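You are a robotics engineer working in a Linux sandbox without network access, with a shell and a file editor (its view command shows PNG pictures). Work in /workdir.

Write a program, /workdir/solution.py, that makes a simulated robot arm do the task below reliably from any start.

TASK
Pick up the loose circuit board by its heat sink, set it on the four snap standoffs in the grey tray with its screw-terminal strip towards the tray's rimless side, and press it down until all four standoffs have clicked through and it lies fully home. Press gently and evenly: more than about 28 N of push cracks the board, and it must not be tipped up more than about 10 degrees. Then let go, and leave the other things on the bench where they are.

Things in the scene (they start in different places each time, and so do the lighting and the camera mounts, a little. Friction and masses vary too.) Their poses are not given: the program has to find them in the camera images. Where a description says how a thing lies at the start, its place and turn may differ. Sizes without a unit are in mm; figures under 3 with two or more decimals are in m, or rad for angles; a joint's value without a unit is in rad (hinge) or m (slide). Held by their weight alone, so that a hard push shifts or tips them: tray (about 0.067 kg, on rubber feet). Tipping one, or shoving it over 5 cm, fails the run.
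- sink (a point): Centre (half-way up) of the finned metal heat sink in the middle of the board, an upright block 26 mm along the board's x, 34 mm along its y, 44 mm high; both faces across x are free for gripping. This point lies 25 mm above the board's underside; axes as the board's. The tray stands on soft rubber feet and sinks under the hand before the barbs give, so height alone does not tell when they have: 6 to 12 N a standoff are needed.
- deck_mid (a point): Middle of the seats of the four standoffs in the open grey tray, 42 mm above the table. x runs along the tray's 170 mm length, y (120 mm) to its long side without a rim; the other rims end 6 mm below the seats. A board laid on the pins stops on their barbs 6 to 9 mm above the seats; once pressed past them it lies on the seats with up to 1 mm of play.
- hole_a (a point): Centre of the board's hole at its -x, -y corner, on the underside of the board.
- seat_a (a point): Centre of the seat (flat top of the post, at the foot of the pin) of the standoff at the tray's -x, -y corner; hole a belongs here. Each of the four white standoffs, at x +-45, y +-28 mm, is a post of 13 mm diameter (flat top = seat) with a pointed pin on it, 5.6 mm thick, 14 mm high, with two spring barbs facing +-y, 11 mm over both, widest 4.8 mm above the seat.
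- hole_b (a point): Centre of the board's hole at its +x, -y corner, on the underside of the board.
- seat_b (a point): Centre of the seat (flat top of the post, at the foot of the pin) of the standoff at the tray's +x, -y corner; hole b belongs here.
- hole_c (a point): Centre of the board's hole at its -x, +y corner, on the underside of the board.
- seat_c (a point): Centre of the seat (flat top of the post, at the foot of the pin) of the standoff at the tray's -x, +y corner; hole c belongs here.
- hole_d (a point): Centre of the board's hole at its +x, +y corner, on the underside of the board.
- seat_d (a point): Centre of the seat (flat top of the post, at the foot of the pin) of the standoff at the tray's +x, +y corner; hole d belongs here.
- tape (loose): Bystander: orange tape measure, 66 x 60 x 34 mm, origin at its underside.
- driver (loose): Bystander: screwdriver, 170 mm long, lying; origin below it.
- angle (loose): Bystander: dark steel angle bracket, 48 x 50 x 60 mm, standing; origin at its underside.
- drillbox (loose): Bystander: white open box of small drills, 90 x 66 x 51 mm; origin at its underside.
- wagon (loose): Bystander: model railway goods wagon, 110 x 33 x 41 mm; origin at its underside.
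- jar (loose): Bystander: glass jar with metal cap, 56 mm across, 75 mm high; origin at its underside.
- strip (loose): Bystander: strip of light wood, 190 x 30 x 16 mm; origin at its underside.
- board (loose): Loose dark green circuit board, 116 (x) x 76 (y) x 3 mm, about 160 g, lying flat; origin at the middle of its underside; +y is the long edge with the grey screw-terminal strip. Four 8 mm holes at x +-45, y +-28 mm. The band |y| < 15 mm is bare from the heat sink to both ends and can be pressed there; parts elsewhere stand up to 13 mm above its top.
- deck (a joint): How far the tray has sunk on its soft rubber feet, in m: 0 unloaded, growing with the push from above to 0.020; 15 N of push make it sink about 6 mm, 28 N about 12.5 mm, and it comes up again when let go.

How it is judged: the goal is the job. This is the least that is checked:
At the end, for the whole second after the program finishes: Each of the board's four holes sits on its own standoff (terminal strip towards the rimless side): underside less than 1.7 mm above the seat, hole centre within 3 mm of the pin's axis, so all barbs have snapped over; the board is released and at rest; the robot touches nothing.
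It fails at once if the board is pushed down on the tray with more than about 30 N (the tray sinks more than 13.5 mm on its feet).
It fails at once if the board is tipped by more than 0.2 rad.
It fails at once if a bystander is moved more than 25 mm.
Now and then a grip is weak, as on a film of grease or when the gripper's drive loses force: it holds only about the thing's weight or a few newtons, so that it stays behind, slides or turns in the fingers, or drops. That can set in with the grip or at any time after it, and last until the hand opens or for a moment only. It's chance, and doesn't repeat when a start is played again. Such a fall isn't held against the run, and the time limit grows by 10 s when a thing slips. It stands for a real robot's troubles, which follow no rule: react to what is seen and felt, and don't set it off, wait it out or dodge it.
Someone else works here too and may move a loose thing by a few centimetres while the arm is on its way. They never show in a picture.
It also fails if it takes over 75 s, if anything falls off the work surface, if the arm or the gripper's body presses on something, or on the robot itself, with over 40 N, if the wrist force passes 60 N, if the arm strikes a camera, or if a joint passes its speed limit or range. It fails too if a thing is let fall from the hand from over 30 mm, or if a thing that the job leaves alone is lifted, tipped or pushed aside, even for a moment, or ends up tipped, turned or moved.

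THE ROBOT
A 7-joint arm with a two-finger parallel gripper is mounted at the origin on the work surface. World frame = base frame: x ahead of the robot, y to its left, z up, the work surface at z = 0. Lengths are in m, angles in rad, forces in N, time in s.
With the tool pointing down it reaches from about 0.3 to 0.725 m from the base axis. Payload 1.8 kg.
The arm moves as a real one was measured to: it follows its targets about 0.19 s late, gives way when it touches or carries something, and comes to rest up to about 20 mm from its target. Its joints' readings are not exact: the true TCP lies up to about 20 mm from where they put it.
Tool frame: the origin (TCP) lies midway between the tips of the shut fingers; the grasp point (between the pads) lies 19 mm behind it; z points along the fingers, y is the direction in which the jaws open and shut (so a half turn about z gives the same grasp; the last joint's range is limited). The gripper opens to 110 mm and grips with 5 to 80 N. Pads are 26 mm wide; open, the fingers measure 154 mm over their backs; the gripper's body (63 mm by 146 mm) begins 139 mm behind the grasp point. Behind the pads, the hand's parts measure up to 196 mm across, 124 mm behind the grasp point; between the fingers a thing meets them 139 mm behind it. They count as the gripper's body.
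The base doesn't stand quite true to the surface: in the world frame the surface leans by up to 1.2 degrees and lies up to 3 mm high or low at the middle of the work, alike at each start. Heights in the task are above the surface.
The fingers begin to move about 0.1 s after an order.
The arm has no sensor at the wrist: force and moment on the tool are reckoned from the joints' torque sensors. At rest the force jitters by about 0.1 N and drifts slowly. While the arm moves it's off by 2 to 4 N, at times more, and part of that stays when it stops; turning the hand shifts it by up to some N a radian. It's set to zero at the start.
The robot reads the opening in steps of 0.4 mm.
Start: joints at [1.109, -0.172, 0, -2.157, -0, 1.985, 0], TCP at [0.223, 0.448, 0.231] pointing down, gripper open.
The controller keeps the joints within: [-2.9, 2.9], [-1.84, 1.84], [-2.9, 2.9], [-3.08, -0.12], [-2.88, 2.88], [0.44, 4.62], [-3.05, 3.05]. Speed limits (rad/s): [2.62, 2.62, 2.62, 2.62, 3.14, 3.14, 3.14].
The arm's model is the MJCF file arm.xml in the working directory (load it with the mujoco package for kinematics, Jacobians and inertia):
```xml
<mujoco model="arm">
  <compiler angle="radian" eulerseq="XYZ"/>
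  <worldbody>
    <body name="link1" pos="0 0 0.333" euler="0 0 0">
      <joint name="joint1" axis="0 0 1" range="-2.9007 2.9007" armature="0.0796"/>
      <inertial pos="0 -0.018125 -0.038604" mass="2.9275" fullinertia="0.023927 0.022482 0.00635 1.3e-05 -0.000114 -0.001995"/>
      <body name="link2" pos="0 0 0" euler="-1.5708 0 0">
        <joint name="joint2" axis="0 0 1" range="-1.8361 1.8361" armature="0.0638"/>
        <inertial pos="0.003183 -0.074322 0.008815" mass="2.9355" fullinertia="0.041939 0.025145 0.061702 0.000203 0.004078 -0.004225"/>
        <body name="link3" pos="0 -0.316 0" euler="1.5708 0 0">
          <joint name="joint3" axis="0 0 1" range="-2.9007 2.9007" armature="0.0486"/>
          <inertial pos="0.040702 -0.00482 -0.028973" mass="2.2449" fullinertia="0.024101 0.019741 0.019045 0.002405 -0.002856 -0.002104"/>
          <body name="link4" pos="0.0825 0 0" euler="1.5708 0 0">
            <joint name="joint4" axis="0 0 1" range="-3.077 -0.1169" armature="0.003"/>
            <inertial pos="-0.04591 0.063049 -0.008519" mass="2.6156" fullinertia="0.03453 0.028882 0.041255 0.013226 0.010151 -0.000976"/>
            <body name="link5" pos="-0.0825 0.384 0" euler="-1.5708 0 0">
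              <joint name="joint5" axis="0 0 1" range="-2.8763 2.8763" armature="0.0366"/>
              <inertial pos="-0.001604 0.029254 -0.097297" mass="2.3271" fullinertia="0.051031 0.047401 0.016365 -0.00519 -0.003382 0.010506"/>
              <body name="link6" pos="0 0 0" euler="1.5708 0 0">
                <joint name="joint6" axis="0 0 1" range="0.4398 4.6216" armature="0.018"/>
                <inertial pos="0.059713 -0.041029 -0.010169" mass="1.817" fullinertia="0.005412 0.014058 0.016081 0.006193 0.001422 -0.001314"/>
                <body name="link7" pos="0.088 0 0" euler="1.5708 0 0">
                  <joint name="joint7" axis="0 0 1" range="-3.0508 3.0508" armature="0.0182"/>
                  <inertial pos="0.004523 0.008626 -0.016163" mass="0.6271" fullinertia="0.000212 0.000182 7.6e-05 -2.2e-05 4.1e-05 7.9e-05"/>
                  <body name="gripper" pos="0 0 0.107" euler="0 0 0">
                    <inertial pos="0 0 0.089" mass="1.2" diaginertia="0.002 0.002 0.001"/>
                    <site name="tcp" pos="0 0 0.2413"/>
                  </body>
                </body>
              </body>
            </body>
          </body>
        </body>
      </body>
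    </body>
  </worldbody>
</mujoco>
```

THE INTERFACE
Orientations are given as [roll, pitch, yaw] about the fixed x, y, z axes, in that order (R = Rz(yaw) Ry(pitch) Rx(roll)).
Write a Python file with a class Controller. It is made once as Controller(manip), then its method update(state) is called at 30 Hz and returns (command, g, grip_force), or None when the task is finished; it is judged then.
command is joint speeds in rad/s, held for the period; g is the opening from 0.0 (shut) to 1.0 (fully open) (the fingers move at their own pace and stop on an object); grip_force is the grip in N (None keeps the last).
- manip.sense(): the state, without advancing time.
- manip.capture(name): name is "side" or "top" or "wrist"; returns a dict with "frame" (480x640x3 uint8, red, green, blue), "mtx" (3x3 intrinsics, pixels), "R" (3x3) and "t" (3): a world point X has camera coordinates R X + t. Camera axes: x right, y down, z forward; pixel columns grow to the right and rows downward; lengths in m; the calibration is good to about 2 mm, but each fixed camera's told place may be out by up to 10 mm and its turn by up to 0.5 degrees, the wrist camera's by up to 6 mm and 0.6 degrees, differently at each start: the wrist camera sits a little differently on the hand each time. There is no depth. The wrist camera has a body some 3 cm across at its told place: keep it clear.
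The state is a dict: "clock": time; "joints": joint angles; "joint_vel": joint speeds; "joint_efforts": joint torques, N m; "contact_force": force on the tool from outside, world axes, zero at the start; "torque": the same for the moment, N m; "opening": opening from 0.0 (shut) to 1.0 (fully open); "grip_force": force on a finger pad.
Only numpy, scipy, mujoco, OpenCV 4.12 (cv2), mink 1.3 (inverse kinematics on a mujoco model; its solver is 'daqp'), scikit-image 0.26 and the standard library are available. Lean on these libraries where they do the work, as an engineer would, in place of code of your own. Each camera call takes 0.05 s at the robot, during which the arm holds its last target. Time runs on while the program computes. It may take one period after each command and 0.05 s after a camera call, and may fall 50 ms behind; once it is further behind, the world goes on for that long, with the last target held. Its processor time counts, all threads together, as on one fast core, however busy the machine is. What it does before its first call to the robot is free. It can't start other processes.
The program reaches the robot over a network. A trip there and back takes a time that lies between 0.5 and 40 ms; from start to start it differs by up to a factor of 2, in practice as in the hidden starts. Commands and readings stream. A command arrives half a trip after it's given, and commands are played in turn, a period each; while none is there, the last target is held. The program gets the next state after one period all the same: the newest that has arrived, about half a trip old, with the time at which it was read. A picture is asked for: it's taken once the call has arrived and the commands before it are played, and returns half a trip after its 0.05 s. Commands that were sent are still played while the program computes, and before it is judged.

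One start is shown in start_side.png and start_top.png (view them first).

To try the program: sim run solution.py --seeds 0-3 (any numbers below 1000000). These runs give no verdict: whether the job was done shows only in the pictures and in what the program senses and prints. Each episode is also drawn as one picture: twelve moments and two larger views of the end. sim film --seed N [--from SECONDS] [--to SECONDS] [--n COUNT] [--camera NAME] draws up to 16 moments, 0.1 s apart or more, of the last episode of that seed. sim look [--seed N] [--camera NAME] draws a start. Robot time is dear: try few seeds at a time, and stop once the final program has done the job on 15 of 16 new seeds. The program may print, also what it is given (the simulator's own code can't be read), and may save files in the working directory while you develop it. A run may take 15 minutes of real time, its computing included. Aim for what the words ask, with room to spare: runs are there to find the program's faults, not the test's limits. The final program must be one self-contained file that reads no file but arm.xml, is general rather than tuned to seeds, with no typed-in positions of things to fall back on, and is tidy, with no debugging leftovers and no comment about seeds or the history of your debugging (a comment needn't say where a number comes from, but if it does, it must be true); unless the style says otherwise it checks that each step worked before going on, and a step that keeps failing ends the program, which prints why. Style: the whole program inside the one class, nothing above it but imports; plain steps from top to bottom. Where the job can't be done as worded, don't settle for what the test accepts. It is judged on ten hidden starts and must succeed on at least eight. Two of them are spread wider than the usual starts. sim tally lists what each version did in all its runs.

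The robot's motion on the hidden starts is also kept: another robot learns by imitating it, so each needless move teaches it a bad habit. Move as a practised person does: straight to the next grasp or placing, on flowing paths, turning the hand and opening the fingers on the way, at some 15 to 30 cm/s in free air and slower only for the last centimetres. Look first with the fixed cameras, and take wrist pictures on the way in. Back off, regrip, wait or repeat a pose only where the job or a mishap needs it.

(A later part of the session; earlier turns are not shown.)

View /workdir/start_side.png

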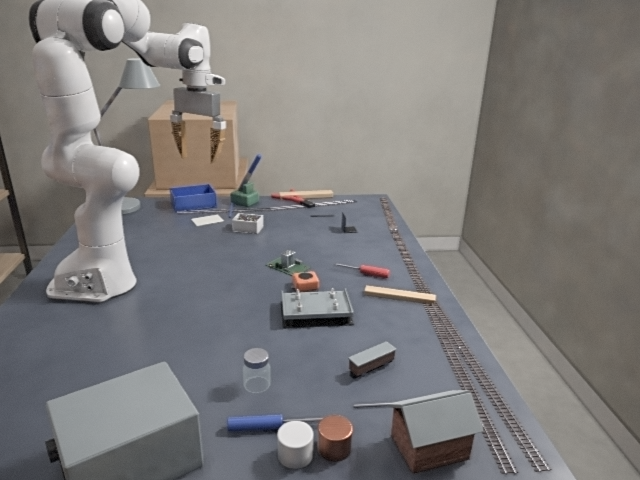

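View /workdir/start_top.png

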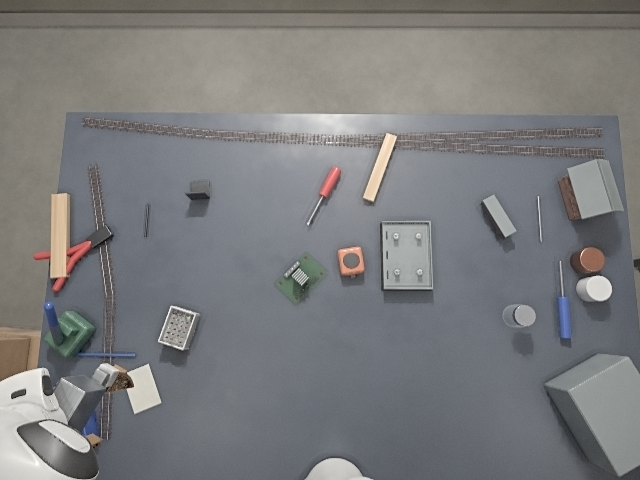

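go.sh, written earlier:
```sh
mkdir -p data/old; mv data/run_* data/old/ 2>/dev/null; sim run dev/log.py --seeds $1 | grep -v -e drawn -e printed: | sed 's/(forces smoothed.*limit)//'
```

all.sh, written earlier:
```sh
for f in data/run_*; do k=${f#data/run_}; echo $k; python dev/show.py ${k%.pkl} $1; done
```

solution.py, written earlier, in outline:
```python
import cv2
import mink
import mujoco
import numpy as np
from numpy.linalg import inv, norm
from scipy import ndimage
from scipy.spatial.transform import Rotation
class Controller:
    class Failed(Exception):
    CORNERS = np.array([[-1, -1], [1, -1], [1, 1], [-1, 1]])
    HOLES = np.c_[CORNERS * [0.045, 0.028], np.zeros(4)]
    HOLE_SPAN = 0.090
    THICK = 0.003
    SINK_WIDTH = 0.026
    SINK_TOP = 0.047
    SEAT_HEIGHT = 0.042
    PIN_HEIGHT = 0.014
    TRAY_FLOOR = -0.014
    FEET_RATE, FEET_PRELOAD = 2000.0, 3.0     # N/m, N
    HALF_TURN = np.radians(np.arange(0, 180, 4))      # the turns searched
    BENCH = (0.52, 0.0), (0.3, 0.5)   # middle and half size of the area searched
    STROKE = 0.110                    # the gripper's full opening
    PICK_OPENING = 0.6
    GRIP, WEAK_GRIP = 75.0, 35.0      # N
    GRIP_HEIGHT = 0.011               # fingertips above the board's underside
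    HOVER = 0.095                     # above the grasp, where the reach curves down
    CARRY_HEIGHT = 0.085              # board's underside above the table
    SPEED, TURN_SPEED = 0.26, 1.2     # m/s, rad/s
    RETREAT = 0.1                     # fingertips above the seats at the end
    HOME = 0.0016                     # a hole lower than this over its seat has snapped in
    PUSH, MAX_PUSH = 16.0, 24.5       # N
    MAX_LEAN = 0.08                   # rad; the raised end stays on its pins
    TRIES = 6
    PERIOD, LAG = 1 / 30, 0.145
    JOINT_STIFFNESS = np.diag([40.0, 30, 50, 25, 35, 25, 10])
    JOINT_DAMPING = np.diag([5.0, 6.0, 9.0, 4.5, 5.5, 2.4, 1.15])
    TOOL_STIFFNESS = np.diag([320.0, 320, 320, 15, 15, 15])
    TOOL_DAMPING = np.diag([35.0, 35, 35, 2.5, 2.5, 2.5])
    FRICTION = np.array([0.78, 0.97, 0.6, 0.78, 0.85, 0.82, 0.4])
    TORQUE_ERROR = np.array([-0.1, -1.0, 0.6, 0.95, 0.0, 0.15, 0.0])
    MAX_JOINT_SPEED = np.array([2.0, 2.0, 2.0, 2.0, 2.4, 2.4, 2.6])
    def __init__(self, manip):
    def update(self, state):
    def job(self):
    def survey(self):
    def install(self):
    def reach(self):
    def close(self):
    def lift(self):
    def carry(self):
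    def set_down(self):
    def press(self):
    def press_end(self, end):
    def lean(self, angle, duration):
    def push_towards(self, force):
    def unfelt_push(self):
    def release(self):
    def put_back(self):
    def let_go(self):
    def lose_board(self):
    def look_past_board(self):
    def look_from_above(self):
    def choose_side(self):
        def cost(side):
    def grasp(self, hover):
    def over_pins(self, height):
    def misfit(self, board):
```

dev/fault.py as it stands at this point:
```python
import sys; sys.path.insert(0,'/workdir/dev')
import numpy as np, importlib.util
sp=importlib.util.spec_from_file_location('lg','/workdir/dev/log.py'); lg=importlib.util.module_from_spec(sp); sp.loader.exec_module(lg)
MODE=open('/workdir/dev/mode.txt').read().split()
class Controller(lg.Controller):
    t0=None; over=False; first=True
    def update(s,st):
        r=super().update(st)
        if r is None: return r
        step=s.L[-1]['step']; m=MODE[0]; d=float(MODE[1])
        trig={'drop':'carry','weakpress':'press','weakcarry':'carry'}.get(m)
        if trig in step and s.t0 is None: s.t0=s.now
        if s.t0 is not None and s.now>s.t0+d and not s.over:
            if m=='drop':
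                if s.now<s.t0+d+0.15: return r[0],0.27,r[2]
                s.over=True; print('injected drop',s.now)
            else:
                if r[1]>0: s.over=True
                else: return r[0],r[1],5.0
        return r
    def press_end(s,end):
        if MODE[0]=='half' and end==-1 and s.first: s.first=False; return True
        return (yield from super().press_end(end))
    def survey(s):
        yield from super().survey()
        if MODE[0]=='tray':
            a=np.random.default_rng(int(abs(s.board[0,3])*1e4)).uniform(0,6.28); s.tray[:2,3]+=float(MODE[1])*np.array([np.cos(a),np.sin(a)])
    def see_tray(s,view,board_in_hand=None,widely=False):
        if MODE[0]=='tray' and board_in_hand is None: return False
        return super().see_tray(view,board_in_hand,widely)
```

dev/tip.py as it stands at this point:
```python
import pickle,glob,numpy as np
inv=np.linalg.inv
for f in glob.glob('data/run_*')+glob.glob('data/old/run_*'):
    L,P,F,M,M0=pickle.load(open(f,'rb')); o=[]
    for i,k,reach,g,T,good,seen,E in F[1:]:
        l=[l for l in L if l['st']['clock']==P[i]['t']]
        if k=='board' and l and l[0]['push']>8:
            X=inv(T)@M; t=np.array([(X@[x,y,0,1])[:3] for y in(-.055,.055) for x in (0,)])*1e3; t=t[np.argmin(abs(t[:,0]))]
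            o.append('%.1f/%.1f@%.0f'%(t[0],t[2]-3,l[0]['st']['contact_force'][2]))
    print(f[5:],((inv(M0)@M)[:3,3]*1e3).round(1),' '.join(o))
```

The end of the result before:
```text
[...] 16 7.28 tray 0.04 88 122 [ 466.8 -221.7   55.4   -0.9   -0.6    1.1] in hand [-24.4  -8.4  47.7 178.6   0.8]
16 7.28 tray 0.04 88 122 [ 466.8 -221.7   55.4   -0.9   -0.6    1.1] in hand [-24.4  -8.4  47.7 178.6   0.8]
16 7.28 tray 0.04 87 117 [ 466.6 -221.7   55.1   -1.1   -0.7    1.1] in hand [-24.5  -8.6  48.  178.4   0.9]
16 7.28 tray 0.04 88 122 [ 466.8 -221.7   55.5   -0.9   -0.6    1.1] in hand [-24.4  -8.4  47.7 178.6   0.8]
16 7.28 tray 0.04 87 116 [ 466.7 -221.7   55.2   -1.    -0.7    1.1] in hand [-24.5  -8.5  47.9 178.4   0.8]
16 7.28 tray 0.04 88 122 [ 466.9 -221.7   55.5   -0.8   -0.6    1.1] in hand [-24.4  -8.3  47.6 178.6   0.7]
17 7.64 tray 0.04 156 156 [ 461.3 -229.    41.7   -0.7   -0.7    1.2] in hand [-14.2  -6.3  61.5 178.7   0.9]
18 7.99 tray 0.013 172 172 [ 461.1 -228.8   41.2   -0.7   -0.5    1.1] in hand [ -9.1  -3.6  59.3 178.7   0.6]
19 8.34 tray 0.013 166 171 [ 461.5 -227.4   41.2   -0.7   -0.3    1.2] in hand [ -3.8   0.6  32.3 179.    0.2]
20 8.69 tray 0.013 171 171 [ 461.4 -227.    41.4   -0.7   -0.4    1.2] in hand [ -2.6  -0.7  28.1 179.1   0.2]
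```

```bash
cd /workdir && export OMP_NUM_THREADS=1; echo tray 0.05 > dev/mode.txt; sh dev/gof.sh 20-22; for f in data/run_*; do k=${f#data/run_}; echo $k; python dev/show.py ${k%.pkl} f 0 12 | grep tray | awk '{if($1!=p||1)print}' | cut -c1-80 | head -40; done; sim tally | tail -3
```

```text
seed 20: ran (14.43 s, 0.38 s of it while the program computed)
  peaks : {'wrist_N': 15.02, 'joint_speed': 0.63}; upsets: ['board was moved 26 mm at 2.7 s']
    Done: the board lies home, its highest hole 0.3 mm over the seat.
    log -214_58
seed 21: ran (16.34 s, 0.83 s of it while the program computed)
  peaks : {'wrist_N': 16.66, 'joint_speed': 0.31}
    The grip is not firm enough to press with: gripping again.
    Done: the board lies home, its highest hole 0.3 mm over the seat.
    log 244_-226
seed 22: ran (14.65 s, 0.33 s of it while the program computed)
  peaks : {'wrist_N': 14.47, 'joint_speed': 0.31}
    Done: the board lies home, its highest hole 0.2 mm over the seat.
    log -179_256
3 run
-179_256.pkl
15 7.36 tray 0.04 143 164 [471.1 242.8  45.8  -0.1   0.6   8.8] in hand [141.6  
16 7.71 tray 0.013 208 250 [472.  249.2  48.6   0.   -1.6   8.7] in hand [ 65.  
17 8.06 tray 0.013 173 181 [473.9 249.8  48.9   0.4  -1.4   8.7] in hand [ 11.7 
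18 8.41 tray 0.013 174 177 [473.5 250.7  49.2   0.3  -2.    8.7] in hand [ -0.8 
19 8.76 tray 0.013 175 176 [472.9 250.9  49.3   0.3  -2.4   8.8] in hand [  0.6 
20 9.51 tray 0.013 184 185 [472.5 251.5  49.5  -0.   -2.3   8.8] in hand [  1.  
21 9.82 tray 0.013 184 185 [472.4 251.5  49.4   0.   -2.3   8.8] in hand [  1.  
22 10.11 tray 0.013 185 189 [472.4 251.2  47.2  -0.   -2.3   8.8] in hand [  1. 
23 10.43 tray 0.013 186 188 [472.3 250.5  44.3  -0.   -2.5   8.8] in hand [  0.9
24 10.74 tray 0.013 186 188 [472.4 250.3  43.3   0.1  -2.4   8.8] in hand [  1. 
25 11.03 tray 0.013 187 188 [472.4 250.3  43.3   0.   -2.4   8.8] in hand [  1. 
26 11.35 tray 0.013 188 188 [472.4 250.5  43.6   0.1  -2.4   8.8] in hand [  1. 
27 11.63 tray 0.013 179 187 [472.  251.3  44.1   0.1  -2.4   8.8] in hand [  0.8
-214_58.pkl
10 6.23 tray 0.04 58 77 [568.3  52.5  41.9   0.5  -0.3   1.9] in hand [ -15.6 -1
11 6.58 tray 0.04 76 82 [577.9  52.8  44.3   1.   -1.    1.8] in hand [ -12.9 -1
12 6.92 tray 0.04 182 191 [579.4  50.6  46.2  -0.   -1.5   1.5] in hand [   9.9 
13 7.28 tray 0.013 182 183 [579.4  49.4  45.3  -0.2  -1.1   1.5] in hand [   1.8
14 7.62 tray 0.013 170 175 [579.4  50.4  45.6  -0.1  -0.6   1.6] in hand [  -0.3
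15 7.97 tray 0.013 173 174 [579.5  50.4  45.6  -0.1  -0.3   1.6] in hand [  -0.5
16 8.72 tray 0.013 166 173 [579.4  50.5  45.4  -0.1  -0.1   1.6] in hand [   0.1
17 9.01 tray 0.013 146 172 [579.4  50.5  45.3  -0.1  -0.    1.6] in hand [   0.1
18 9.32 tray 0.013 155 173 [579.5  50.1  42.3  -0.1   0.4   1.6] in hand [   0.3
19 9.61 tray 0.013 153 173 [579.7  49.7  39.1  -0.2   1.    1.5] in hand [   0.3
20 9.93 tray 0.013 134 174 [578.8  49.7  38.8  -0.   -0.3   1.6] in hand [   0.1
21 10.24 tray 0.013 165 172 [578.5  49.3  39.1   0.1  -0.9   1.5] in hand [   0.
22 10.53 tray 0.013 133 173 [578.3  49.6  39.1  -0.   -1.1   1.6] in hand [   0.
23 10.85 tray 0.013 137 176 [578.3  49.7  38.5  -0.1  -1.1   1.6] in hand [   0.
24 11.13 tray 0.013 139 179 [578.6  50.4  38.8  -0.1  -0.8   1.6] in hand [   0.
25 11.45 tray 0.013 140 179 [578.8  51.1  39.7  -0.1  -0.4   1.7] in hand [   0.
244_-226.pkl
12 6.03 tray 0.04 33 191 [ 676.3 -142.4   49.1    0.3    1.   -17.1] in hand [ -
13 6.38 tray 0.04 41 227 [ 676.9 -149.3   26.5   -0.5    0.9  -21.4] in hand [ 3
14 6.73 tray 0.04 35 226 [ 676.4 -149.8   26.1    0.2   -0.4  -20.4] in hand [ 4
14 6.73 tray 0.04 35 226 [ 676.4 -149.8   26.1    0.2   -0.4  -20.4] in hand [ 4
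14 6.73 tray 0.04 61 63 [ 633.9 -256.    44.4   -1.2   -0.7  -20.8] in hand [-65
14 6.73 tray 0.04 61 62 [ 633.8 -256.    44.5   -1.1   -0.7  -20.8] in hand [-66
14 6.73 tray 0.04 38 218 [ 666.7 -146.4   39.3    0.2   -0.3  -17.8] in hand [ 4
14 6.73 tray 0.04 24 220 [ 618.9 -144.6   57.3   -0.1   -0.4  -14.9] in hand [ 3
15 7.08 tray 0.04 58 61 [ 633.7 -256.2   44.7   -0.9   -0.7  -20.8] in hand [-67
15 7.08 tray 0.04 58 61 [ 633.7 -256.2   44.7   -0.9   -0.7  -20.8] in hand [-67
15 7.08 tray 0.04 58 61 [ 633.7 -256.3   44.8   -0.7   -0.8  -20.7] in hand [-67
15 7.08 tray 0.04 58 62 [ 633.7 -256.2   44.7   -0.8   -0.8  -20.7] in hand [-67
15 7.08 tray 0.04 60 62 [ 633.8 -256.3   44.5   -1.    -0.7  -20.8] in hand [-67
15 7.08 tray 0.04 58 62 [ 633.7 -256.2   44.7   -0.9   -0.7  -20.7] in hand [-67
16 7.43 tray 0.04 55 55 [ 632.2 -256.2   44.6   -0.7   -0.6  -20.6] in hand [-36
16 7.43 tray 0.04 55 55 [ 632.2 -256.2   44.6   -0.7   -0.6  -20.6] in hand [-36
16 7.43 tray 0.04 63 79 [ 631.7 -247.4   57.3   -1.6   -0.1  -21. ] in hand [-27
16 7.43 tray 0.04 67 84 [ 631.6 -247.3   57.6   -1.5   -0.2  -20.9] in hand [-27
16 7.43 tray 0.04 55 55 [ 632.2 -256.3   44.5   -0.7   -0.6  -20.6] in hand [-36
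16 7.43 tray 0.04 67 95 [ 630.9 -246.3   60.6    0.2   -0.4  -20.4] in hand [-27
17 7.80 tray 0.04 178 178 [ 630.7 -256.6   41.7   -0.8   -1.2  -20.6] in hand [ 
18 8.15 tray 0.013 168 168 [ 631.  -256.3   42.3   -0.9   -1.4  -20.6] in hand [
19 8.50 tray 0.013 172 172 [ 630.9 -254.9   42.4   -0.8   -1.5  -20.5] in hand [
20 9.48 tray 0.013 182 182 [ 630.9 -253.9   42.5   -1.2   -1.6  -20.4] in hand [
21 9.80 tray 0.013 181 181 [ 630.8 -253.9   42.3   -1.3   -1.4  -20.4] in hand [
24 10.85 tray 0.013 183 183 [ 631.1 -253.9   42.6   -1.4   -1.4  -20.4] in hand 
26 11.49 tray 0.013 179 179 [ 630.8 -253.9   42.4   -1.1   -1.6  -20.4] in hand 
27 11.78 tray 0.013 178 178 [ 630.5 -253.9   40.    -1.2   -1.7  -20.4] in hand 
version 10, solution.py: 10 runs, on seeds 100-109; peak wrist force 22 N, highest fall 0 mm, largest shift of a thing to be left alone 0 mm
version 11, dev/fault.py: 3 runs, on seeds 20-22; peak wrist force 17 N, highest fall 0 mm, largest shift of a thing to be left alone 0 mm
The program as it stands hasn't run.
```

```bash
cd /workdir && export OMP_NUM_THREADS=1; cat > dev/fault2.py <<'E'
import numpy as np, importlib.util
sp=importlib.util.spec_from_file_location('lg','/workdir/dev/log.py'); lg=importlib.util.module_from_spec(sp); sp.loader.exec_module(lg)
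class Controller(lg.Controller):
    blind=True
    def see_tray(s,*a,**k): return False if s.blind else super().see_tray(*a,**k)
    def look_past_board(s):
        s.blind=False; yield from super().look_past_board()
    def set_down(s):
        s.tray=s.frame((0.006,0,0))@s.tray
        yield from s.wait(s.move(s.over_pins(0.019),.5)+.3)
        return (yield from super().set_down())
E
sed 's#dev/log.py#dev/fault2.py#' dev/go.sh > dev/gof2.sh; sh dev/gof2.sh 23; sh dev/all.sh b; sh dev/all.sh f | grep tray | head -14
```

```text
seed 23: ran (23.98 s, 0.38 s of it while the program computed)
  peaks : {'wrist_N': 15.36, 'joint_speed': 0.26}; upsets: ['board was moved 27 mm at 1.5 s']
    The grip gave way at the lift: gripping again.
    The board hides the tray: looking past it.
    The holes missed the pins: lining up again.
    The holes missed the pins: lining up again.
    Done: the board lies home, its highest hole 0.7 mm over the seat.
    log 280_-206
1 run
280_-206.pkl
14.71 True [14.  16.2 16.3 14. ] z 38.0 F 5.6 push 0.0 [ -1.7   0.3  11.2 -16.8] misfit 9.0
15.53 True [18.6 18.6 18.8 18.8] z 38.3 F 1.8 push 0.0 [-1.7  0.3 11.2  8.5] misfit 2.6
16.68 True [16.6 15.1 15.3 16.8] z 37.6 F 5.1 push 0.0 [-1.8  0.3 11.2 26.9] misfit 4.7
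17.50 True [17.1 16.1 15.9 16.9] z 38.5 F -0.1 push 0.0 [-1.7  0.3 11.3 19.6] misfit 2.5
18.85 True [8.2 8.5 8.6 8.3] z 38.7 F 1.7 push 0.0 [-1.7  0.3 11.2  4.5] misfit 0.8
19.17 True [7.8 8.1 8.3 8. ] z 38.4 F 4.4 push 5.3 [-1.8  0.3 11.1  5. ] misfit 0.8
19.45 True [8.3 7.4 7.4 8.3] z 35.6 F 10.5 push 9.1 [-1.7  0.2 11.  18.6] misfit 0.6
19.77 True [6.9 1.3 1.1 6.7] z 34.4 F 12.9 push 11.8 [-1.7  0.1 11.  67. ] misfit 0.5
20.08 True [8.7 1.1 0.8 8.3] z 32.0 F 16.5 push 11.5 [-1.7 -0.1 11.  94.4] misfit 0.3
20.40 True [7.9 0.9 0.5 7.4] z 31.8 F 16.4 push 11.5 [-1.7 -0.  11.  88.5] misfit 0.3
20.68 True [6.2 1.3 0.9 5.8] z 32.2 F 17.4 push 9.9 [-1.7  0.4 11.  48.5] misfit 0.3
21.00 True [0.5 0.5 0.3 0.3] z 33.8 F 14.0 push 10.3 [-1.7  0.  11.1  9.1] misfit 0.6
21.82 True [ 0.4  0.7  0.2 -0.1] z 38.9 F 1.4 push 0.0 [-1.7  0.  11.1  5.4] misfit 1.4
24 11.74 tray 0.04 186 212 [ 618.6 -221.6   41.    -0.1   -0.3  -20.3] in hand [  83.5   -4.3   60.9 -180.     0.4]
25 12.11 tray 0.013 260 277 [ 618.1 -222.2   40.8   -0.3   -0.6  -20.3] in hand [ 78.1  -3.9  61.  179.9   0.7]
26 12.46 tray 0.013 219 226 [ 617.4 -222.4   39.5   -0.5   -0.   -20.3] in hand [ 30.3  -0.1  57.  179.7  -0. ]
27 12.81 tray 0.013 181 183 [ 616.7 -222.1   38.7   -0.5   -0.   -20.2] in hand [ -0.3  -0.1  46.2 179.9  -0. ]
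28 13.16 tray 0.013 135 187 [ 615.8 -226.1   39.    -0.4    1.   -20.2] in hand [   3.7   -1.3   30.  -179.8   -0.8]
28 13.16 tray 0.04 162 176 [ 617.1 -221.8   38.9   -0.5    0.6  -20.1] in hand [  -0.7   -1.1   30.1 -179.9   -0.3]
29 14.71 tray 0.013 138 193 [ 616.3 -225.9   38.    -0.5    2.   -20.2] in hand [   5.8    5.3   26.2 -179.8   -1. ]
30 15.53 tray 0.013 133 177 [ 615.6 -227.2   38.3   -0.6    1.9  -20.2] in hand [   0.5    1.2   29.9 -179.8    0.5]
31 16.68 tray 0.013 169 170 [ 616.6 -222.    37.6   -0.7    0.7  -20.1] in hand [  -6.     1.6   27.2 -179.7    1.5]
32 17.50 tray 0.013 169 173 [ 616.6 -221.9   38.5   -0.6    0.1  -20.1] in hand [  -3.1    1.9   27.8 -179.5    1.1]
33 18.85 tray 0.013 172 173 [ 616.9 -221.4   38.7   -0.6    0.4  -20.1] in hand [  -1.8   -0.3   19.6 -179.6    0.3]
34 19.17 tray 0.013 171 173 [ 616.8 -221.3   38.4   -0.5    0.4  -20. ] in hand [  -1.8   -0.4   19.2 -179.6    0.3]
35 19.45 tray 0.013 173 173 [ 616.6 -221.4   35.6   -0.6    0.5  -20. ] in hand [  -1.8   -0.4   18.9 -179.6    1.1]
36 19.77 tray 0.013 167 172 [ 615.9 -221.6   34.4   -0.5    0.   -20.1] in hand [  -1.5   -0.5   14.9 -179.5    3.8]
```

```bash
cd /workdir && export OMP_NUM_THREADS=1; cat > dev/t8.py <<'E'
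import sys,pickle,glob,time,numpy as np,cv2
sys.path.insert(0,'.'); import solution
np.set_printoptions(precision=1,suppress=True,linewidth=220); inv=np.linalg.inv
class C(solution.Controller):
    def in_view(s,*a,**k): return True
    def fit(s,*a,**k): s.a=a,k; return super().fit(*a,**k)
c=C(None); n=0; R=[]; T=[]
for f in glob.glob('data/run_*')+glob.glob('data/old/run_*'):
    L,P,F,M,M0=pickle.load(open(f,'rb')); c.K=P[1]['K']; c.mount=M
    for j,x in enumerate(F):
        if x[1]=='tray' and x[2]==0.013 and F[j-1][1]=='board' and F[j-1][0]==x[0]:
            v=P[x[0]]; c.tray=inv(v['camera'])@x[3]; c.tray_seen=True; held=inv(M)@F[j-1][4]
            c.see_tray(v,held); a,k=c.a; o=[]
            for reach in (0.013,0.003):
                t=time.process_time(); o.append(solution.Controller.fit(c,a[0],a[1],x[3],a[3],reach,0.012,**k)); T.append(time.process_time()-t)
            d=np.linalg.norm((inv(o[0][0])@o[1][0])[:2,3])*1e3; n+=1; R.append([o[0][1]/max(1,o[0][2]),o[1][1]/max(1,o[1][2])])
            if d>1.5: print(f[-13:],x[0],'%.1f'%v['t'],o[0][1:],o[1][1:],'%.1f'%d)
print(n,np.percentile(R,[5,10,25,50],axis=0)*100,np.mean(T[::2]),np.mean(T[1::2]))
E
python dev/t8.py | sed 's/np.int64//g'
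```

```text
_280_-206.pkl 29 14.7 ((138), (193)) ((167), (179)) 4.4
_280_-206.pkl 30 15.5 ((133), (177)) ((162), (172)) 4.9
_-143_151.pkl 14 7.5 ((81), (134)) ((77), (139)) 3.0
_-143_151.pkl 15 7.8 ((39), (64)) ((47), (64)) 1.5
_-179_256.pkl 16 7.7 ((208), (250)) ((133), (246)) 2.4
_-131_114.pkl 18 8.8 ((131), (174)) ((122), (174)) 2.1
261 [[75.  75.3]
 [75.9 75.9]
 [82.8 83.3]
 [96.3 96.3]] 0.006688660272030651 0.004187870287356331
```

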